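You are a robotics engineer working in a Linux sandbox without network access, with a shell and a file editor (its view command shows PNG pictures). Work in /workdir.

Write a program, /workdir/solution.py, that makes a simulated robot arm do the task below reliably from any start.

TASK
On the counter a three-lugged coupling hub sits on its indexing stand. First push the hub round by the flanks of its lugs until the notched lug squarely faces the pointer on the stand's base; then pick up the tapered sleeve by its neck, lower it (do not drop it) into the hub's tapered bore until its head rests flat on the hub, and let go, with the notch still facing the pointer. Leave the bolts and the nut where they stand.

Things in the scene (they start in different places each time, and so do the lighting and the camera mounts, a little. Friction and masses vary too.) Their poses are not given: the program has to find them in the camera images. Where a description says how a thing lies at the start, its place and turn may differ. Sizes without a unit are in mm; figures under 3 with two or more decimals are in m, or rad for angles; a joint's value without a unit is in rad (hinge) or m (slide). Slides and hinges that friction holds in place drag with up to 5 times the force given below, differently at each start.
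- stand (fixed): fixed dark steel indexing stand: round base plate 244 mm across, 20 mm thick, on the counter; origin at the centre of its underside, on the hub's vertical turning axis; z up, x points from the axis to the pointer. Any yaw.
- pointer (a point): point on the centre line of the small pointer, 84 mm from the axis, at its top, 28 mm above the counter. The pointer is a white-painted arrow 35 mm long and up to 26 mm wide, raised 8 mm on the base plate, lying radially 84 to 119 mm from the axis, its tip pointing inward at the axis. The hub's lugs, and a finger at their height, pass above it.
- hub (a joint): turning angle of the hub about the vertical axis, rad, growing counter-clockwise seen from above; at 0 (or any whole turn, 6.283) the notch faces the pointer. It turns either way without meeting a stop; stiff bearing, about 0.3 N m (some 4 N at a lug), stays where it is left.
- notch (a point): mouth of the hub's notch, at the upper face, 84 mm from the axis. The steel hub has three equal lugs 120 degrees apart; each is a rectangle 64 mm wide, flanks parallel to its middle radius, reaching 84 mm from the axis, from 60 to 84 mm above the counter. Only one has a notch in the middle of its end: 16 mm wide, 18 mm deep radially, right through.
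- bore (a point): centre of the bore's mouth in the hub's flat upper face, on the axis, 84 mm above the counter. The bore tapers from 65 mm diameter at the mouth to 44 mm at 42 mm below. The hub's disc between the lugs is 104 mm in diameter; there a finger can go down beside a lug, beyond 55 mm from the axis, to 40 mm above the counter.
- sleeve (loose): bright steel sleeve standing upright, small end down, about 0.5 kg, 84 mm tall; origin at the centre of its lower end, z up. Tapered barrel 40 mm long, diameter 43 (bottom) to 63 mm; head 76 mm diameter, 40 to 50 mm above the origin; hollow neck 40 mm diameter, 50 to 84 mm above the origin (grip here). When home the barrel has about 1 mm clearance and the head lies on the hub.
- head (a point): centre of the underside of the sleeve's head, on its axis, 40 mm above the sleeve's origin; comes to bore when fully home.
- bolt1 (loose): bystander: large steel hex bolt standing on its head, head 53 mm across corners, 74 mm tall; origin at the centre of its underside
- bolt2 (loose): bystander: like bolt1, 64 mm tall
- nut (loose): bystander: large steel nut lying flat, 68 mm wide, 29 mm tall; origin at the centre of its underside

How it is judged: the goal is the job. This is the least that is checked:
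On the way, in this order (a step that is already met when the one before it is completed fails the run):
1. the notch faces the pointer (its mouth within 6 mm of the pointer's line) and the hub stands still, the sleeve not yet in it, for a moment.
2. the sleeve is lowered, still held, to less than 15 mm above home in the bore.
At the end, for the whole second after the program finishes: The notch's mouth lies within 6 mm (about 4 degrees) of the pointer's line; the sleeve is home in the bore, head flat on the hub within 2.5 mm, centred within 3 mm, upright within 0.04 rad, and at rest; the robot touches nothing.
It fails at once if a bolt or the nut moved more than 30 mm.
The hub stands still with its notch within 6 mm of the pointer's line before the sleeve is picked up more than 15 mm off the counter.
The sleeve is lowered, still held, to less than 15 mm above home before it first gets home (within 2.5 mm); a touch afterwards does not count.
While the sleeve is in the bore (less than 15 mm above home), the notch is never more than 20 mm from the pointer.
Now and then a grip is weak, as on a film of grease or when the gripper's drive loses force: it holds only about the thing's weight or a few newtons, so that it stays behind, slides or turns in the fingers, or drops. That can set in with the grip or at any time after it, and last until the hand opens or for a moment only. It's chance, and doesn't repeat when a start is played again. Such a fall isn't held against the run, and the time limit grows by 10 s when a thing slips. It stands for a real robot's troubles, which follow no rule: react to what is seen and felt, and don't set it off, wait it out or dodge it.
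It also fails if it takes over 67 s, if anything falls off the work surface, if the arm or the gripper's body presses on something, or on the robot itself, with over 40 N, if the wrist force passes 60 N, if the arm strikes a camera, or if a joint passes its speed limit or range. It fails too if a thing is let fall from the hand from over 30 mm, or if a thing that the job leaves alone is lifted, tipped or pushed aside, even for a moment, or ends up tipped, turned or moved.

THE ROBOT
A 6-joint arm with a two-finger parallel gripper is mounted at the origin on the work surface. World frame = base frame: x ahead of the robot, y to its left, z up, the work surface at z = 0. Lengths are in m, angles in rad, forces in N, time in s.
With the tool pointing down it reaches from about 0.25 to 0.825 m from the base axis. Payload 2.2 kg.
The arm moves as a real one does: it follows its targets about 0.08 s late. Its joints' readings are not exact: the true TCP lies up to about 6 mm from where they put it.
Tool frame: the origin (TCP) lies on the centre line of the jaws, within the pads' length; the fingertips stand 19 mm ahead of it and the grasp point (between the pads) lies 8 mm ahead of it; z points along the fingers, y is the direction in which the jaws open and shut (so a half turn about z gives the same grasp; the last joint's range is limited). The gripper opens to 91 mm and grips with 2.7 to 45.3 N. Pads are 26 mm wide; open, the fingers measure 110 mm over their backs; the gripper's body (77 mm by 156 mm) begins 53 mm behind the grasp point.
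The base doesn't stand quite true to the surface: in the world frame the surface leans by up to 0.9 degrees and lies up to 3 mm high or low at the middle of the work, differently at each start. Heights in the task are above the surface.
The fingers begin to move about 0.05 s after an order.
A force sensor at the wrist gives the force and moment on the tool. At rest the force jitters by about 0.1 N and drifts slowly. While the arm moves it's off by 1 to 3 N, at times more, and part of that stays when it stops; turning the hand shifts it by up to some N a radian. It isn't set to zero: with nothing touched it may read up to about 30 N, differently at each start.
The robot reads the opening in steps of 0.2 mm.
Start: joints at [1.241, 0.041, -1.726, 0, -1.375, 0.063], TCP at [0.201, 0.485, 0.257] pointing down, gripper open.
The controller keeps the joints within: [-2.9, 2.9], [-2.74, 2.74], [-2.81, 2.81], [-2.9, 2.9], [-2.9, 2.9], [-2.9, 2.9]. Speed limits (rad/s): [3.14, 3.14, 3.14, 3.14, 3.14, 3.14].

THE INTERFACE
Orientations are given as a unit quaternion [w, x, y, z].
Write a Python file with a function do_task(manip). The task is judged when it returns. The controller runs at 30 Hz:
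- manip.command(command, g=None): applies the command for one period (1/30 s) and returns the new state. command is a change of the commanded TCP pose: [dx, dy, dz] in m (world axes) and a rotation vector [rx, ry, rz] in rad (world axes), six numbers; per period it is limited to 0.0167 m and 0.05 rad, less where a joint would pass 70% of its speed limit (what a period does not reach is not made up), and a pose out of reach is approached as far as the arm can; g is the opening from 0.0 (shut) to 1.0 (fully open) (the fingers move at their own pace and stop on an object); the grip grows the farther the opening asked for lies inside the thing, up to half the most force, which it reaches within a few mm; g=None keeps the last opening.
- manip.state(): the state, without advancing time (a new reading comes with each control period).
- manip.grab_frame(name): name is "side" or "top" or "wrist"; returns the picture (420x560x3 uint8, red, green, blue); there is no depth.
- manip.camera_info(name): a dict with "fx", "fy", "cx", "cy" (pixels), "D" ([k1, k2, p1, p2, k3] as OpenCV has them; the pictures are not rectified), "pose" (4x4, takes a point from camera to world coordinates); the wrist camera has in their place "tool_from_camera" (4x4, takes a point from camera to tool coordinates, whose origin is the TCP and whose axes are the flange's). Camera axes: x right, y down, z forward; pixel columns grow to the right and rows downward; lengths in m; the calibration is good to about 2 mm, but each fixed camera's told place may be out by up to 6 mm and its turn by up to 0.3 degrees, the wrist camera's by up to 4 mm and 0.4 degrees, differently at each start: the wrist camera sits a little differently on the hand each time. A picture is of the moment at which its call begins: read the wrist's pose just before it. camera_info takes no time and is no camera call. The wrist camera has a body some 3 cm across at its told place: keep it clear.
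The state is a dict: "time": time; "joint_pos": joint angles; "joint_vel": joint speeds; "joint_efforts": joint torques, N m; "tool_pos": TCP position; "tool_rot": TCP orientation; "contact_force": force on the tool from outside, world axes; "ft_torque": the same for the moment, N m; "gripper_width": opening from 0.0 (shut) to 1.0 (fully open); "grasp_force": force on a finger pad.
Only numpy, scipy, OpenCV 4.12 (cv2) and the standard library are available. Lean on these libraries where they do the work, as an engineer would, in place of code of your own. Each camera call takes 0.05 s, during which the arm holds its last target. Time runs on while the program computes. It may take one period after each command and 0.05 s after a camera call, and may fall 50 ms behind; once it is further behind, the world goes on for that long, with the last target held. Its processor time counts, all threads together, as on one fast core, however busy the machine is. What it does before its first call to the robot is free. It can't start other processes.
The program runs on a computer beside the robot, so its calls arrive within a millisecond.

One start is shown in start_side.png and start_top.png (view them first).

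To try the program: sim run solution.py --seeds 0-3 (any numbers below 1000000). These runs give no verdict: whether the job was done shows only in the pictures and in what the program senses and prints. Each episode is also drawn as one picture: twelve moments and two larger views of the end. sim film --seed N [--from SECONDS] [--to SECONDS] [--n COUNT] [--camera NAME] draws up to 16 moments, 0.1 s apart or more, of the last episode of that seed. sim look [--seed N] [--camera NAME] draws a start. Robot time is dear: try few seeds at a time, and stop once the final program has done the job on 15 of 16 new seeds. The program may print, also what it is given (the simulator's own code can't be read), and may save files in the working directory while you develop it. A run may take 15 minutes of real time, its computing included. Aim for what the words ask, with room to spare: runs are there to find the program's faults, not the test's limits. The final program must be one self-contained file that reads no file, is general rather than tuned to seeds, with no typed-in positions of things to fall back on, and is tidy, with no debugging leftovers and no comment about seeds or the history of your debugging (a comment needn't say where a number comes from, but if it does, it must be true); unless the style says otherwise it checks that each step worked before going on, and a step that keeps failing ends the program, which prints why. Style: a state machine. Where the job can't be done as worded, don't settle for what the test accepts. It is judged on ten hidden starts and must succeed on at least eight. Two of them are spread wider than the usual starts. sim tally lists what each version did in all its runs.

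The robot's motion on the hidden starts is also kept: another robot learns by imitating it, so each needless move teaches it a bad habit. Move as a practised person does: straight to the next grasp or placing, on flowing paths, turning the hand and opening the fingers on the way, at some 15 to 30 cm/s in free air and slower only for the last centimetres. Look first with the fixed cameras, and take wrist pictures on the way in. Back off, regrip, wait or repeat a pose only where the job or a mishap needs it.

View /workdir/start_side.png

View /workdir/start_top.png

```bash
cd /workdir; ls -la; sim --help; sim run --help; sim look --help; sim film --help; nproc; python3 -c "import cv2,scipy,numpy;print(cv2.__version__,scipy.__version__,numpy.__version__)"
```

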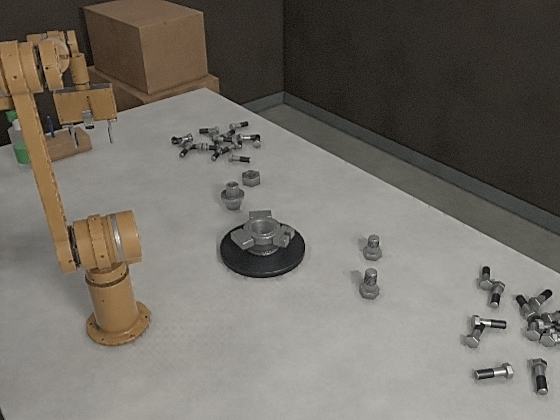

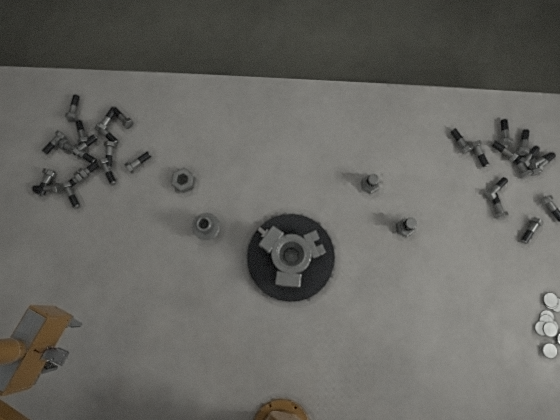

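```text
total 624
drwxr-xr-x  3 agent agent   4096 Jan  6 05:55 .
drwxr-xr-x 23 root  root    4096 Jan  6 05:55 ..
drwxr-xr-x  2 agent agent   4096 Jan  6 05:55 pics
-rw-r--r--  1 agent agent 334862 Jan  1  1970 start_side.png
-rw-r--r--  1 agent agent 290097 Jan  1  1970 start_top.png
usage: sim [-h] {run,look,film,tally} ...

positional arguments:
  {run,look,film,tally}

options:
  -h, --help            show this help message and exit
usage: sim run [-h] [--seeds SEEDS] [--film] program

positional arguments:
  program

options:
  -h, --help     show this help message and exit
  --seeds SEEDS
  --film
usage: sim look [-h] [--seed SEED] [--camera CAMERA]

options:
  -h, --help       show this help message and exit
  --seed SEED
  --camera CAMERA
usage: sim film [-h] [--seed SEED] [--from START] [--to STOP] [--n N]
                [--camera CAMERA]

options:
  -h, --help       show this help message and exit
  --seed SEED
  --from START
  --to STOP
  --n N
  --camera CAMERA
4
4.12.0 1.16.1 2.3.5
```

```bash
cd /workdir; for s in 0 1 2 3 4 5; do sim look --seed $s; done; sim look --seed 0 --camera wrist; ls pics; sim tally
```

```text
picture: /workdir/pics/look_1.png
picture: /workdir/pics/look_2.png
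picture: /workdir/pics/look_3.png
picture: /workdir/pics/look_4.png
picture: /workdir/pics/look_5.png
picture: /workdir/pics/look_6.png
picture: /workdir/pics/look_7.png
look_1.png
look_2.png
look_3.png
look_4.png
look_5.png
look_6.png
look_7.png
no runs yet
```

```bash
cd /workdir; python3 -c "
import cv2,numpy as np
ims=[cv2.imread(f'pics/look_{i}.png') for i in range(1,8)]
print([i.shape for i in ims])
"
```

View /workdir/pics/look_1.png

View /workdir/pics/look_7.png

```text
[(420, 560, 3), (420, 560, 3), (420, 560, 3), (420, 560, 3), (420, 560, 3), (420, 560, 3), (420, 560, 3)]
```

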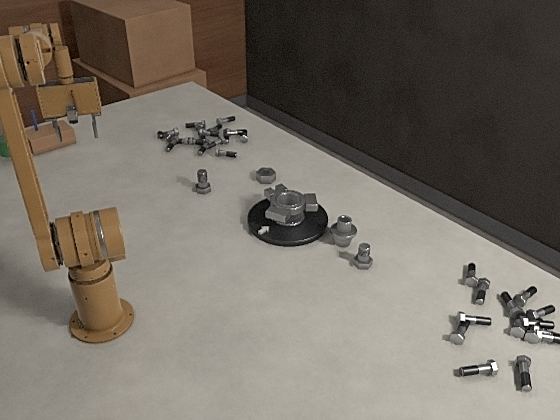

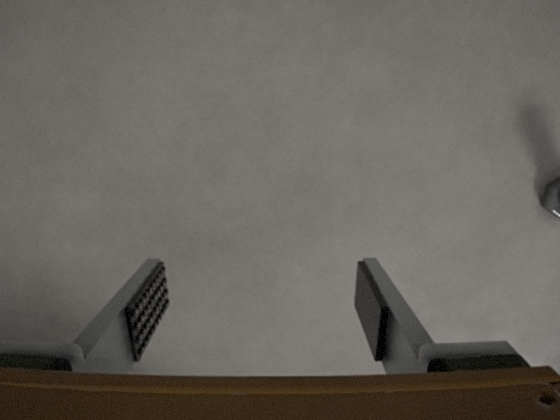

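```bash
cd /workdir; mkdir -p data; cat > probe.py <<'E'
import numpy as np, pickle, time, os
def do_task(m):
    d={'state':m.state()}
    for n in ('top','side','wrist'):
        d[n]=m.grab_frame(n); d[n+'_info']=m.camera_info(n)
    np.set_printoptions(precision=4,suppress=True)
    k=len(os.listdir('/workdir/data'))
    if k==0:
        print(d['state'])
        for n in ('top','side','wrist'): print(n,d[n+'_info'])
    pickle.dump(d,open('/workdir/data/s%d_%d.pkl'%(k,time.time()*1000%100000),'wb'))
E
sim run probe.py --seeds 0-7; ls data
```

```text
seed 0: ran (1.45 s)
  peaks (forces smoothed over 0.04 s; joint_speed as a share of its limit): {'wrist_N': 0.02, 'joint_speed': 0.0}
  printed:
    {'time': 0.0, 'joint_pos': array([ 1.2406,  0.0416, -1.727 ,  0.0001, -1.3746,  0.0626]), 'joint_vel': array([ 0.0005, -0.0003, -0.001 , -0.0004, -0.0018,  0.0002]), 'joint_efforts': array([ -0.0132, -13.8077,  12.7077,  -0.473 ,  -0.0508,   0.0076]), 'tool_pos': array([0.2008, 0.4847, 0.2566]), 'tool_rot': array([ 0.0005,  0.8315,  0.5555, -0.0007]), 'contact_force': array([ 2.3056,  4.2489, -7.1052]), 'ft_torque': array([ 0.1043, -0.1341, -0.0457]), 'grasp_force': 0.0, 'gripper_width': 1.0003285151116952}
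    top {'fx': 427.61329421346073, 'fy': 427.61329421346073, 'cx': 281.8822316505172, 'cy': 209.0436775909176, 'D': array([-0.0357,  0.    ,  0.    ,  0.    ,  0.    ]), 'pose': array([[-0.0245, -0.9751,  0.2206,  0.3131],
           [-0.9996,  0.0262,  0.0049, -0.0032],
           [-0.0106, -0.2204, -0.9754,  1.1945],
           [ 0.    ,  0.    ,  0.    ,  1.    ]])}
    side {'fx': 552.8404272681588, 'fy': 552.8404272681588, 'cx': 280.6875034833455, 'cy': 206.7979268876672, 'D': array([-0.0014,  0.    ,  0.    ,  0.    ,  0.    ]), 'pose': array([[ 0.7604, -0.364 ,  0.5379, -0.2923],
           [-0.6495, -0.428 ,  0.6285, -0.9987],
           [ 0.0014, -0.8272, -0.5618,  0.9737],
           [ 0.    ,  0.    ,  0.    ,  1.    ]])}
    wrist {'fx': 346.89999967541115, 'fy': 346.89999967541115, 'cx': 280.3810068231883, 'cy': 210.67215450567414, 'D': array([-0.0785,  0.    ,  0.    ,  0.    ,  0.    ]), 'tool_from_camera': array([[-0.0004, -0.9545, -0.2983,  0.0816],
           [ 1.    , -0.0005,  0.0005,  0.0096],
           [-0.0007, -0.2983,  0.9545, -0.1317],
           [ 0.    ,  0.    ,  0.    ,  1.    ]])}
seed 1: ran (1.45 s)
  peaks (forces smoothed over 0.04 s; joint_speed as a share of its limit): {'wrist_N': 0.01, 'joint_speed': 0.0}
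seed 2: ran (1.45 s)
  peaks (forces smoothed over 0.04 s; joint_speed as a share of its limit): {'wrist_N': 0.02, 'joint_speed': 0.0}
seed 3: ran (1.45 s)
  peaks (forces smoothed over 0.04 s; joint_speed as a share of its limit): {'wrist_N': 0.02, 'joint_speed': 0.0}
seed 4: ran (1.45 s)
  peaks (forces smoothed over 0.04 s; joint_speed as a share of its limit): {'wrist_N': 0.01, 'joint_speed': 0.0}
seed 5: ran (1.45 s)
  peaks (forces smoothed over 0.04 s; joint_speed as a share of its limit): {'wrist_N': 0.02, 'joint_speed': 0.0}
seed 6: ran (1.45 s)
  peaks (forces smoothed over 0.04 s; joint_speed as a share of its limit): {'wrist_N': 0.02, 'joint_speed': 0.0}
seed 7: ran (1.45 s)
  peaks (forces smoothed over 0.04 s; joint_speed as a share of its limit): {'wrist_N': 0.02, 'joint_speed': 0.0}
8 run
s0_87082.pkl
s1_87118.pkl
s2_87131.pkl
s3_87226.pkl
s4_92340.pkl
s5_92677.pkl
s6_93839.pkl
s7_93859.pkl
```

```bash
cd /workdir; cat > v.py <<'E'
import pickle,glob,cv2,numpy as np
np.set_printoptions(precision=3,suppress=True)
ds=[pickle.load(open(f,'rb')) for f in sorted(glob.glob('data/s*.pkl'))]
for n in('top','side'):
    ims=[d[n][:,:,::-1] for d in ds]
    cv2.imwrite(f'pics/all_{n}.png',np.vstack([np.hstack(ims[i:i+3]+[ims[0]*0]*(3-len(ims[i:i+3]))) for i in (0,3,6)]))
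for d in ds: print(d['top_info']['pose'][:3,3],d['top_info']['fx'],d['side_info']['pose'][:3,3],d['wrist_info']['tool_from_camera'][:3,3],d['wrist_info']['tool_from_camera'][:3,2],d['wrist_info']['fx'])
E
python3 v.py
```

View /workdir/pics/all_top.png

View /workdir/pics/all_side.png

```text
[ 0.313 -0.003  1.195] 427.61329421346073 [-0.292 -0.999  0.974] [ 0.082  0.01  -0.132] [-0.298  0.001  0.954] 346.89999967541115
[0.302 0.012 1.213] 427.61329421346073 [-0.327 -0.971  0.96 ] [ 0.082  0.01  -0.132] [-0.298  0.001  0.954] 346.89999967541115
[0.302 0.021 1.219] 427.61329421346073 [-0.299 -0.983  1.004] [ 0.082  0.01  -0.132] [-0.298  0.001  0.954] 346.89999967541115
[0.309 0.018 1.217] 427.61329421346073 [-0.281 -0.975  1.006] [ 0.082  0.01  -0.132] [-0.298  0.001  0.954] 346.89999967541115
[0.306 0.013 1.203] 427.61329421346073 [-0.311 -0.991  0.985] [ 0.082  0.01  -0.132] [-0.298  0.001  0.954] 346.89999967541115
[0.308 0.008 1.22 ] 427.61329421346073 [-0.269 -1.001  1.022] [ 0.082  0.01  -0.132] [-0.298  0.001  0.954] 346.89999967541115
[ 0.346 -0.001  1.21 ] 427.61329421346073 [-0.282 -0.991  1.002] [ 0.082  0.01  -0.132] [-0.298  0.001  0.954] 346.89999967541115
[ 0.285 -0.006  1.196] 427.61329421346073 [-0.317 -1.006  0.982] [ 0.082  0.01  -0.132] [-0.298  0.001  0.954] 346.89999967541115
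```

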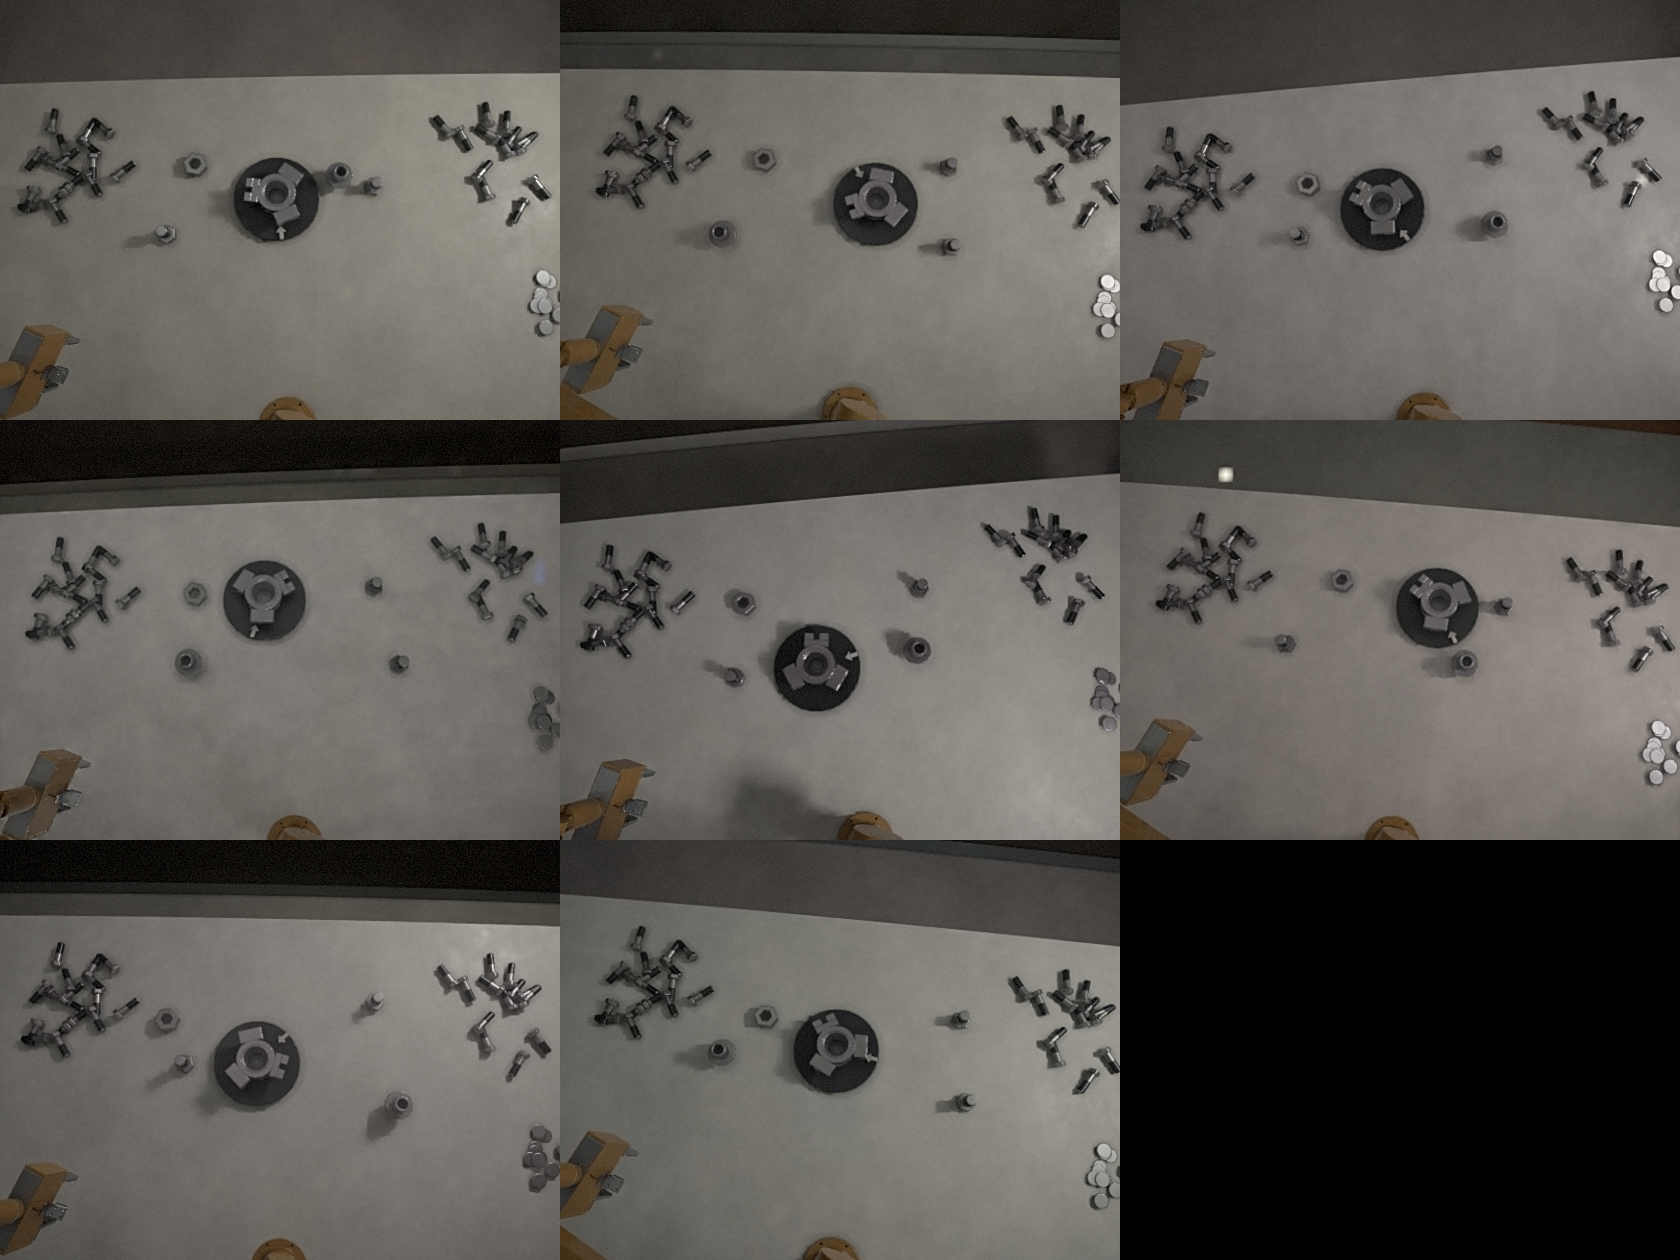

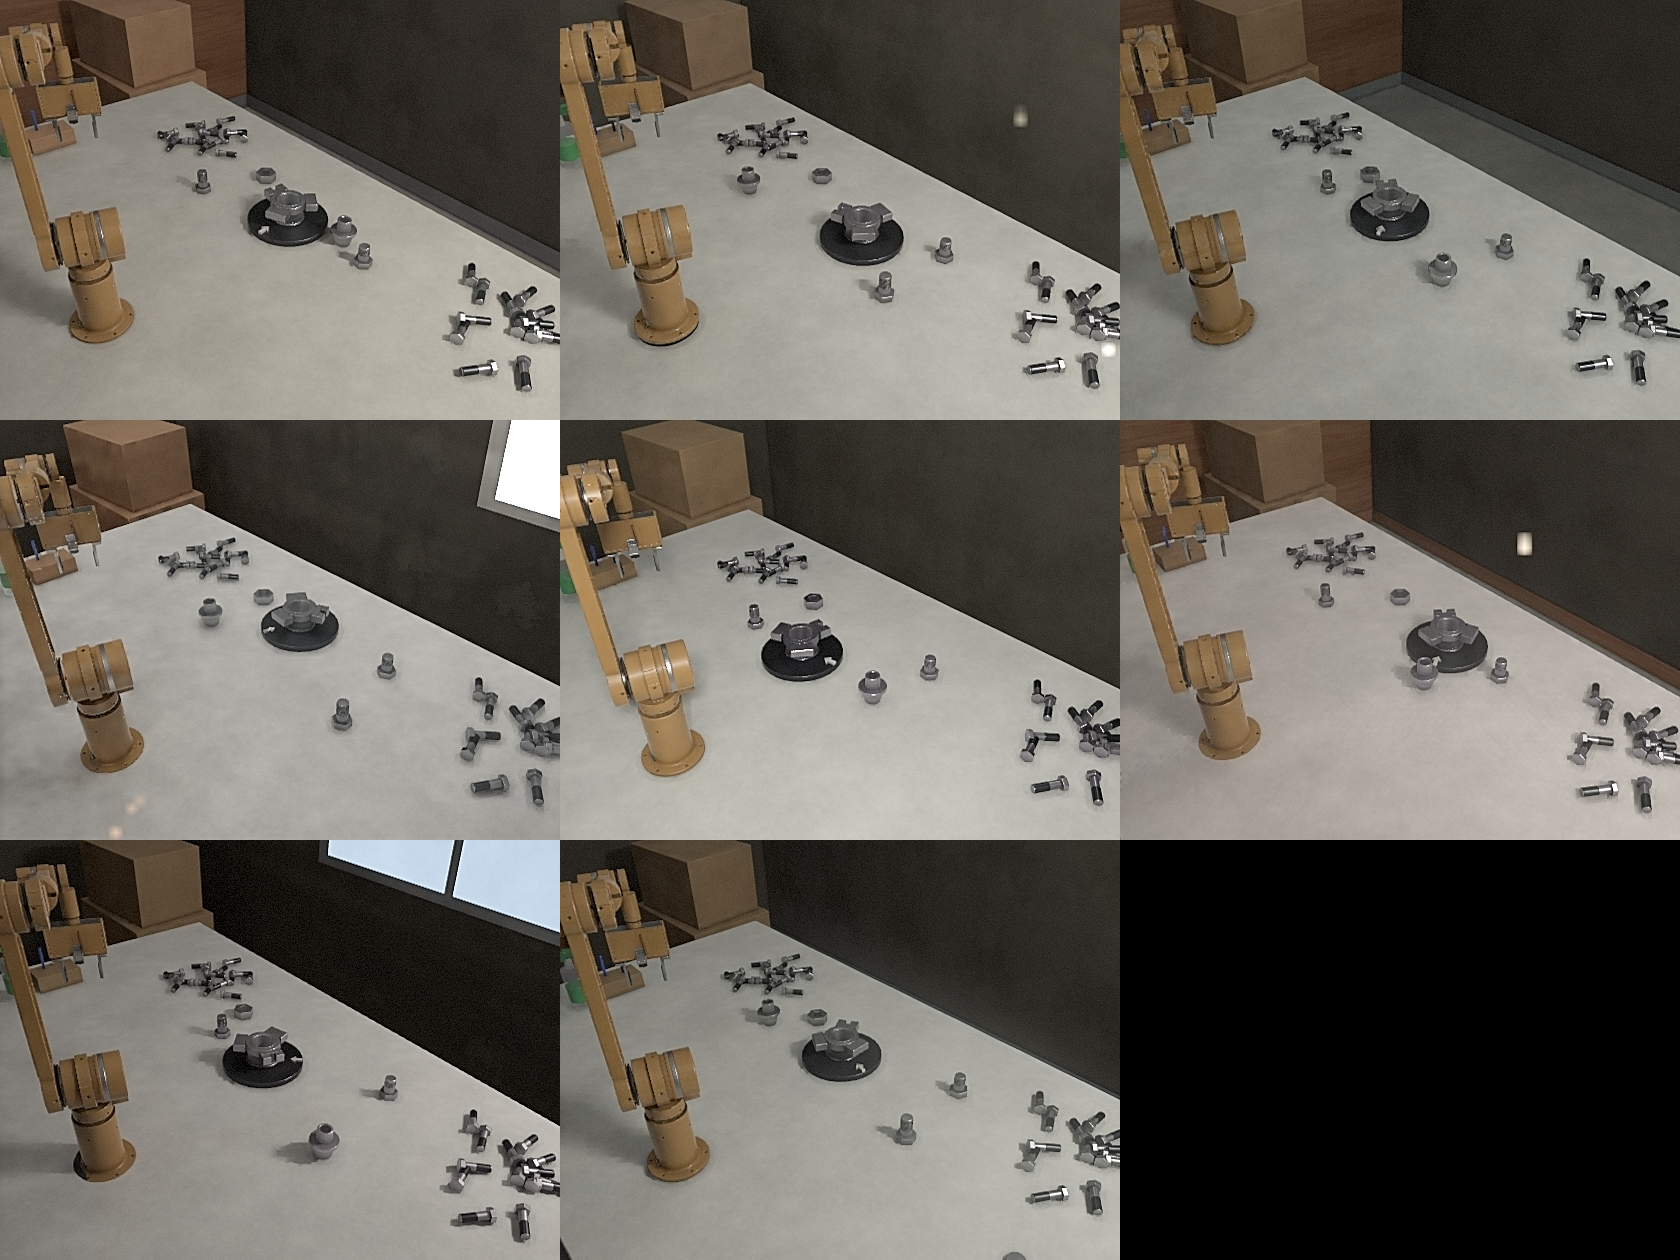

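```bash
cd /workdir; cat > v2.py <<'E'
import pickle,glob,cv2,numpy as np
ds=[pickle.load(open(f,'rb')) for f in sorted(glob.glob('data/s*.pkl'))]
def proj(info,P):
    T=info['pose'];c=(P-T[:3,3])@T[:3,:3];x=c[...,0]/c[...,2];y=c[...,1]/c[...,2];s=1+info['D'][0]*(x*x+y*y)
    return (info['fx']*x*s+info['cx']).astype('f4'),(info['fy']*y*s+info['cy']).astype('f4')
X,Y=np.meshgrid(np.arange(.8,.3,-.001),np.arange(.45,-.45,-.001),indexing='ij')
out=[]
for d in ds:
    u,v=proj(d['top_info'],np.dstack([X,Y,X*0+.084]))
    im=cv2.remap(d['top'],u,v,cv2.INTER_CUBIC)[:,:,::-1]
    out.append(cv2.convertScaleAbs(im,alpha=1.6))
cv2.imwrite('pics/r.png',np.vstack([np.hstack(out[i:i+2]) for i in (0,2,4,6)]))
E
python3 v2.py
```

View /workdir/pics/r.png

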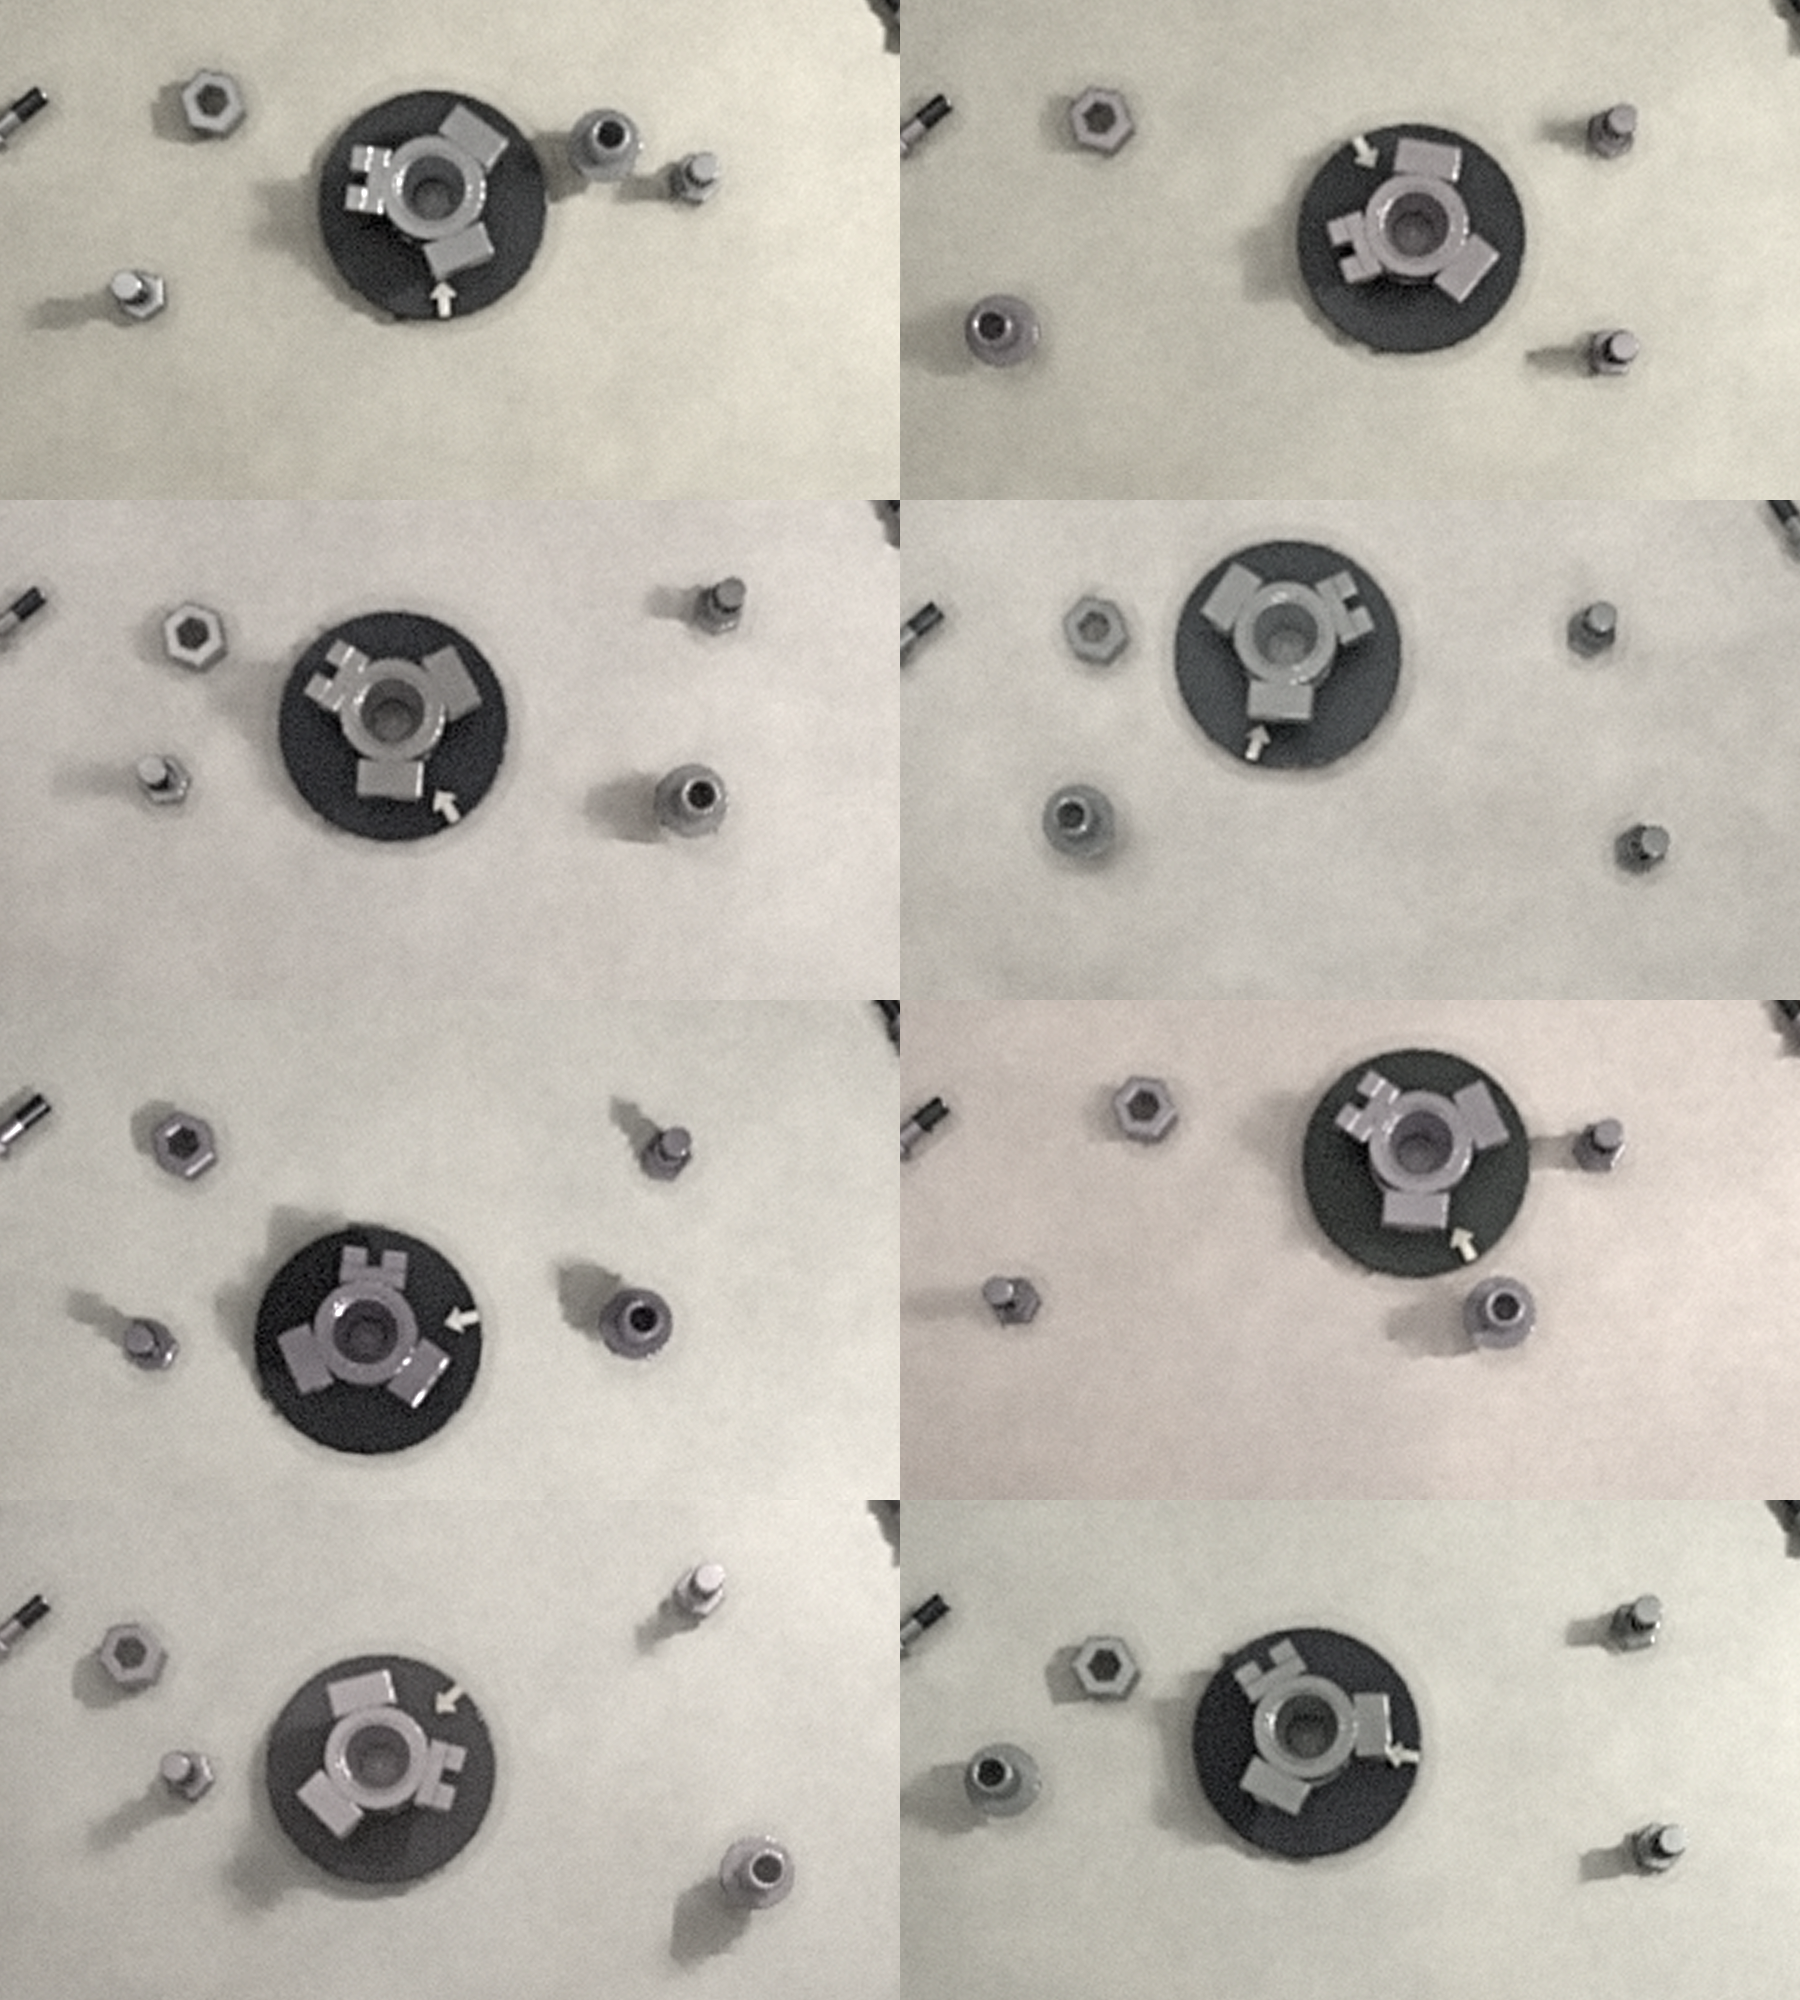

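```bash
cd /workdir; cat > probe2.py <<'E'
import numpy as np, pickle, cv2
from scipy.spatial.transform import Rotation as R
def proj(info,P):
    T=info['pose'];c=(P-T[:3,3])@T[:3,:3];x=c[...,0]/c[...,2];y=c[...,1]/c[...,2];s=1+info['D'][0]*(x*x+y*y)
    return (info['fx']*x*s+info['cx']).astype('f4'),(info['fy']*y*s+info['cy']).astype('f4')
def find(im,info):
    g=np.log(cv2.cvtColor(im,cv2.COLOR_RGB2GRAY).astype('f4')+10)
    X,Y=np.meshgrid(np.arange(.2,.85,.003),np.arange(-.45,.45,.003),indexing='ij')
    def ring(z,r,w):
        k=np.arange(-50,51)*.003;rr=np.hypot(*np.meshgrid(k,k))
        a=((rr>r)&(rr<r+w))*1.;b=((rr<r)&(rr>r-w))*1.
        return cv2.filter2D(cv2.remap(g,*proj(info,np.dstack([X,Y,X*0+z])),1),-1,a/a.sum()-b/b.sum())
    s=ring(.02,.122,.012);i=s.argmax();c=np.array([X.flat[i],Y.flat[i]])
    s=np.minimum(ring(.05,.038,.006),ring(.084,.013,.006));s[np.hypot(X-c[0],Y-c[1])<.15]=-9;i=s.argmax()
    return c,np.array([X.flat[i],Y.flat[i]])
def do_task(m):
    top=m.grab_frame('top');ti=m.camera_info('top');wi=m.camera_info('wrist')
    c,s=find(top,ti);print(c,s)
    st=m.state();cur=np.r_[st['tool_pos'],1.178];fr=[];log=[]
    def snap(n='wrist'):
        st=m.state();fr.append((n,st,m.grab_frame(n),m.camera_info(n)))
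    def go(p,g=None,mid=False):
        nonlocal cur
        p=np.array(p);d=p-cur;n=int(max(np.linalg.norm(d[:3])/.007,abs(d[3])/.03,10))
        u=(1-np.cos(np.linspace(0,np.pi,n+1)))/2
        for k,du in enumerate(np.diff(u)):
            st=m.command(np.r_[d[:3]*du,0,0,d[3]*du],g);cur=cur+d*du;log.append((cur,st))
            if mid and k==int(n*.7): snap()
        for _ in range(8): log.append((cur,m.command(np.zeros(6),g)))
        snap()
    snap('top');snap('side');snap()
    go([c[0]-.03,c[1],.22,0],0.,True)
    go([c[0]+.07,c[1]+.04,.125,0],0.);snap('side')
    go([c[0]-.07,c[1]+.04,.125,0],0.)
    go([s[0],s[1],.18,0],.7,True)
    go([s[0],s[1],.125,0],.7);snap('side')
    pickle.dump((fr,log,c,s),open('/workdir/data/w_%d.pkl'%(c[1]*1000),'wb'))
E
sim run probe2.py --seeds 3-4; ls data
python3 - <<'E'
import pickle,glob,cv2,numpy as np
for k,f in enumerate(sorted(glob.glob('data/w_*.pkl'))):
    fr,log,c,s=pickle.load(open(f,'rb'))
    ims=[x[2][:,:,::-1] for x in fr[2:]][:9]
    cv2.imwrite(f'pics/w{k}.png',np.vstack([np.hstack(ims[i:i+3]) for i in (0,3,6)]))
E
```

View /workdir/pics/w0.png

View /workdir/pics/w1.png

```text
seed 3: ran (9.82 s)
  peaks (forces smoothed over 0.04 s; joint_speed as a share of its limit): {'wrist_N': 1.77, 'joint_speed': 0.32}
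  printed:
    [ 0.575 -0.063] [0.476 0.36 ]
seed 4: ran (9.02 s)
  peaks (forces smoothed over 0.04 s; joint_speed as a share of its limit): {'wrist_N': 1.92, 'joint_speed': 0.34}
  printed:
    [ 0.656 -0.069] [ 0.491 -0.153]
seed 3 drawn, picture: /workdir/pics/film_10_3.png
seed 4 drawn, picture: /workdir/pics/film_10_4.png
2 run
s0_87082.pkl
s1_87118.pkl
s2_87131.pkl
s3_87226.pkl
s4_92340.pkl
s5_92677.pkl
s6_93839.pkl
s7_93859.pkl
w_-62.pkl
w_-68.pkl
```

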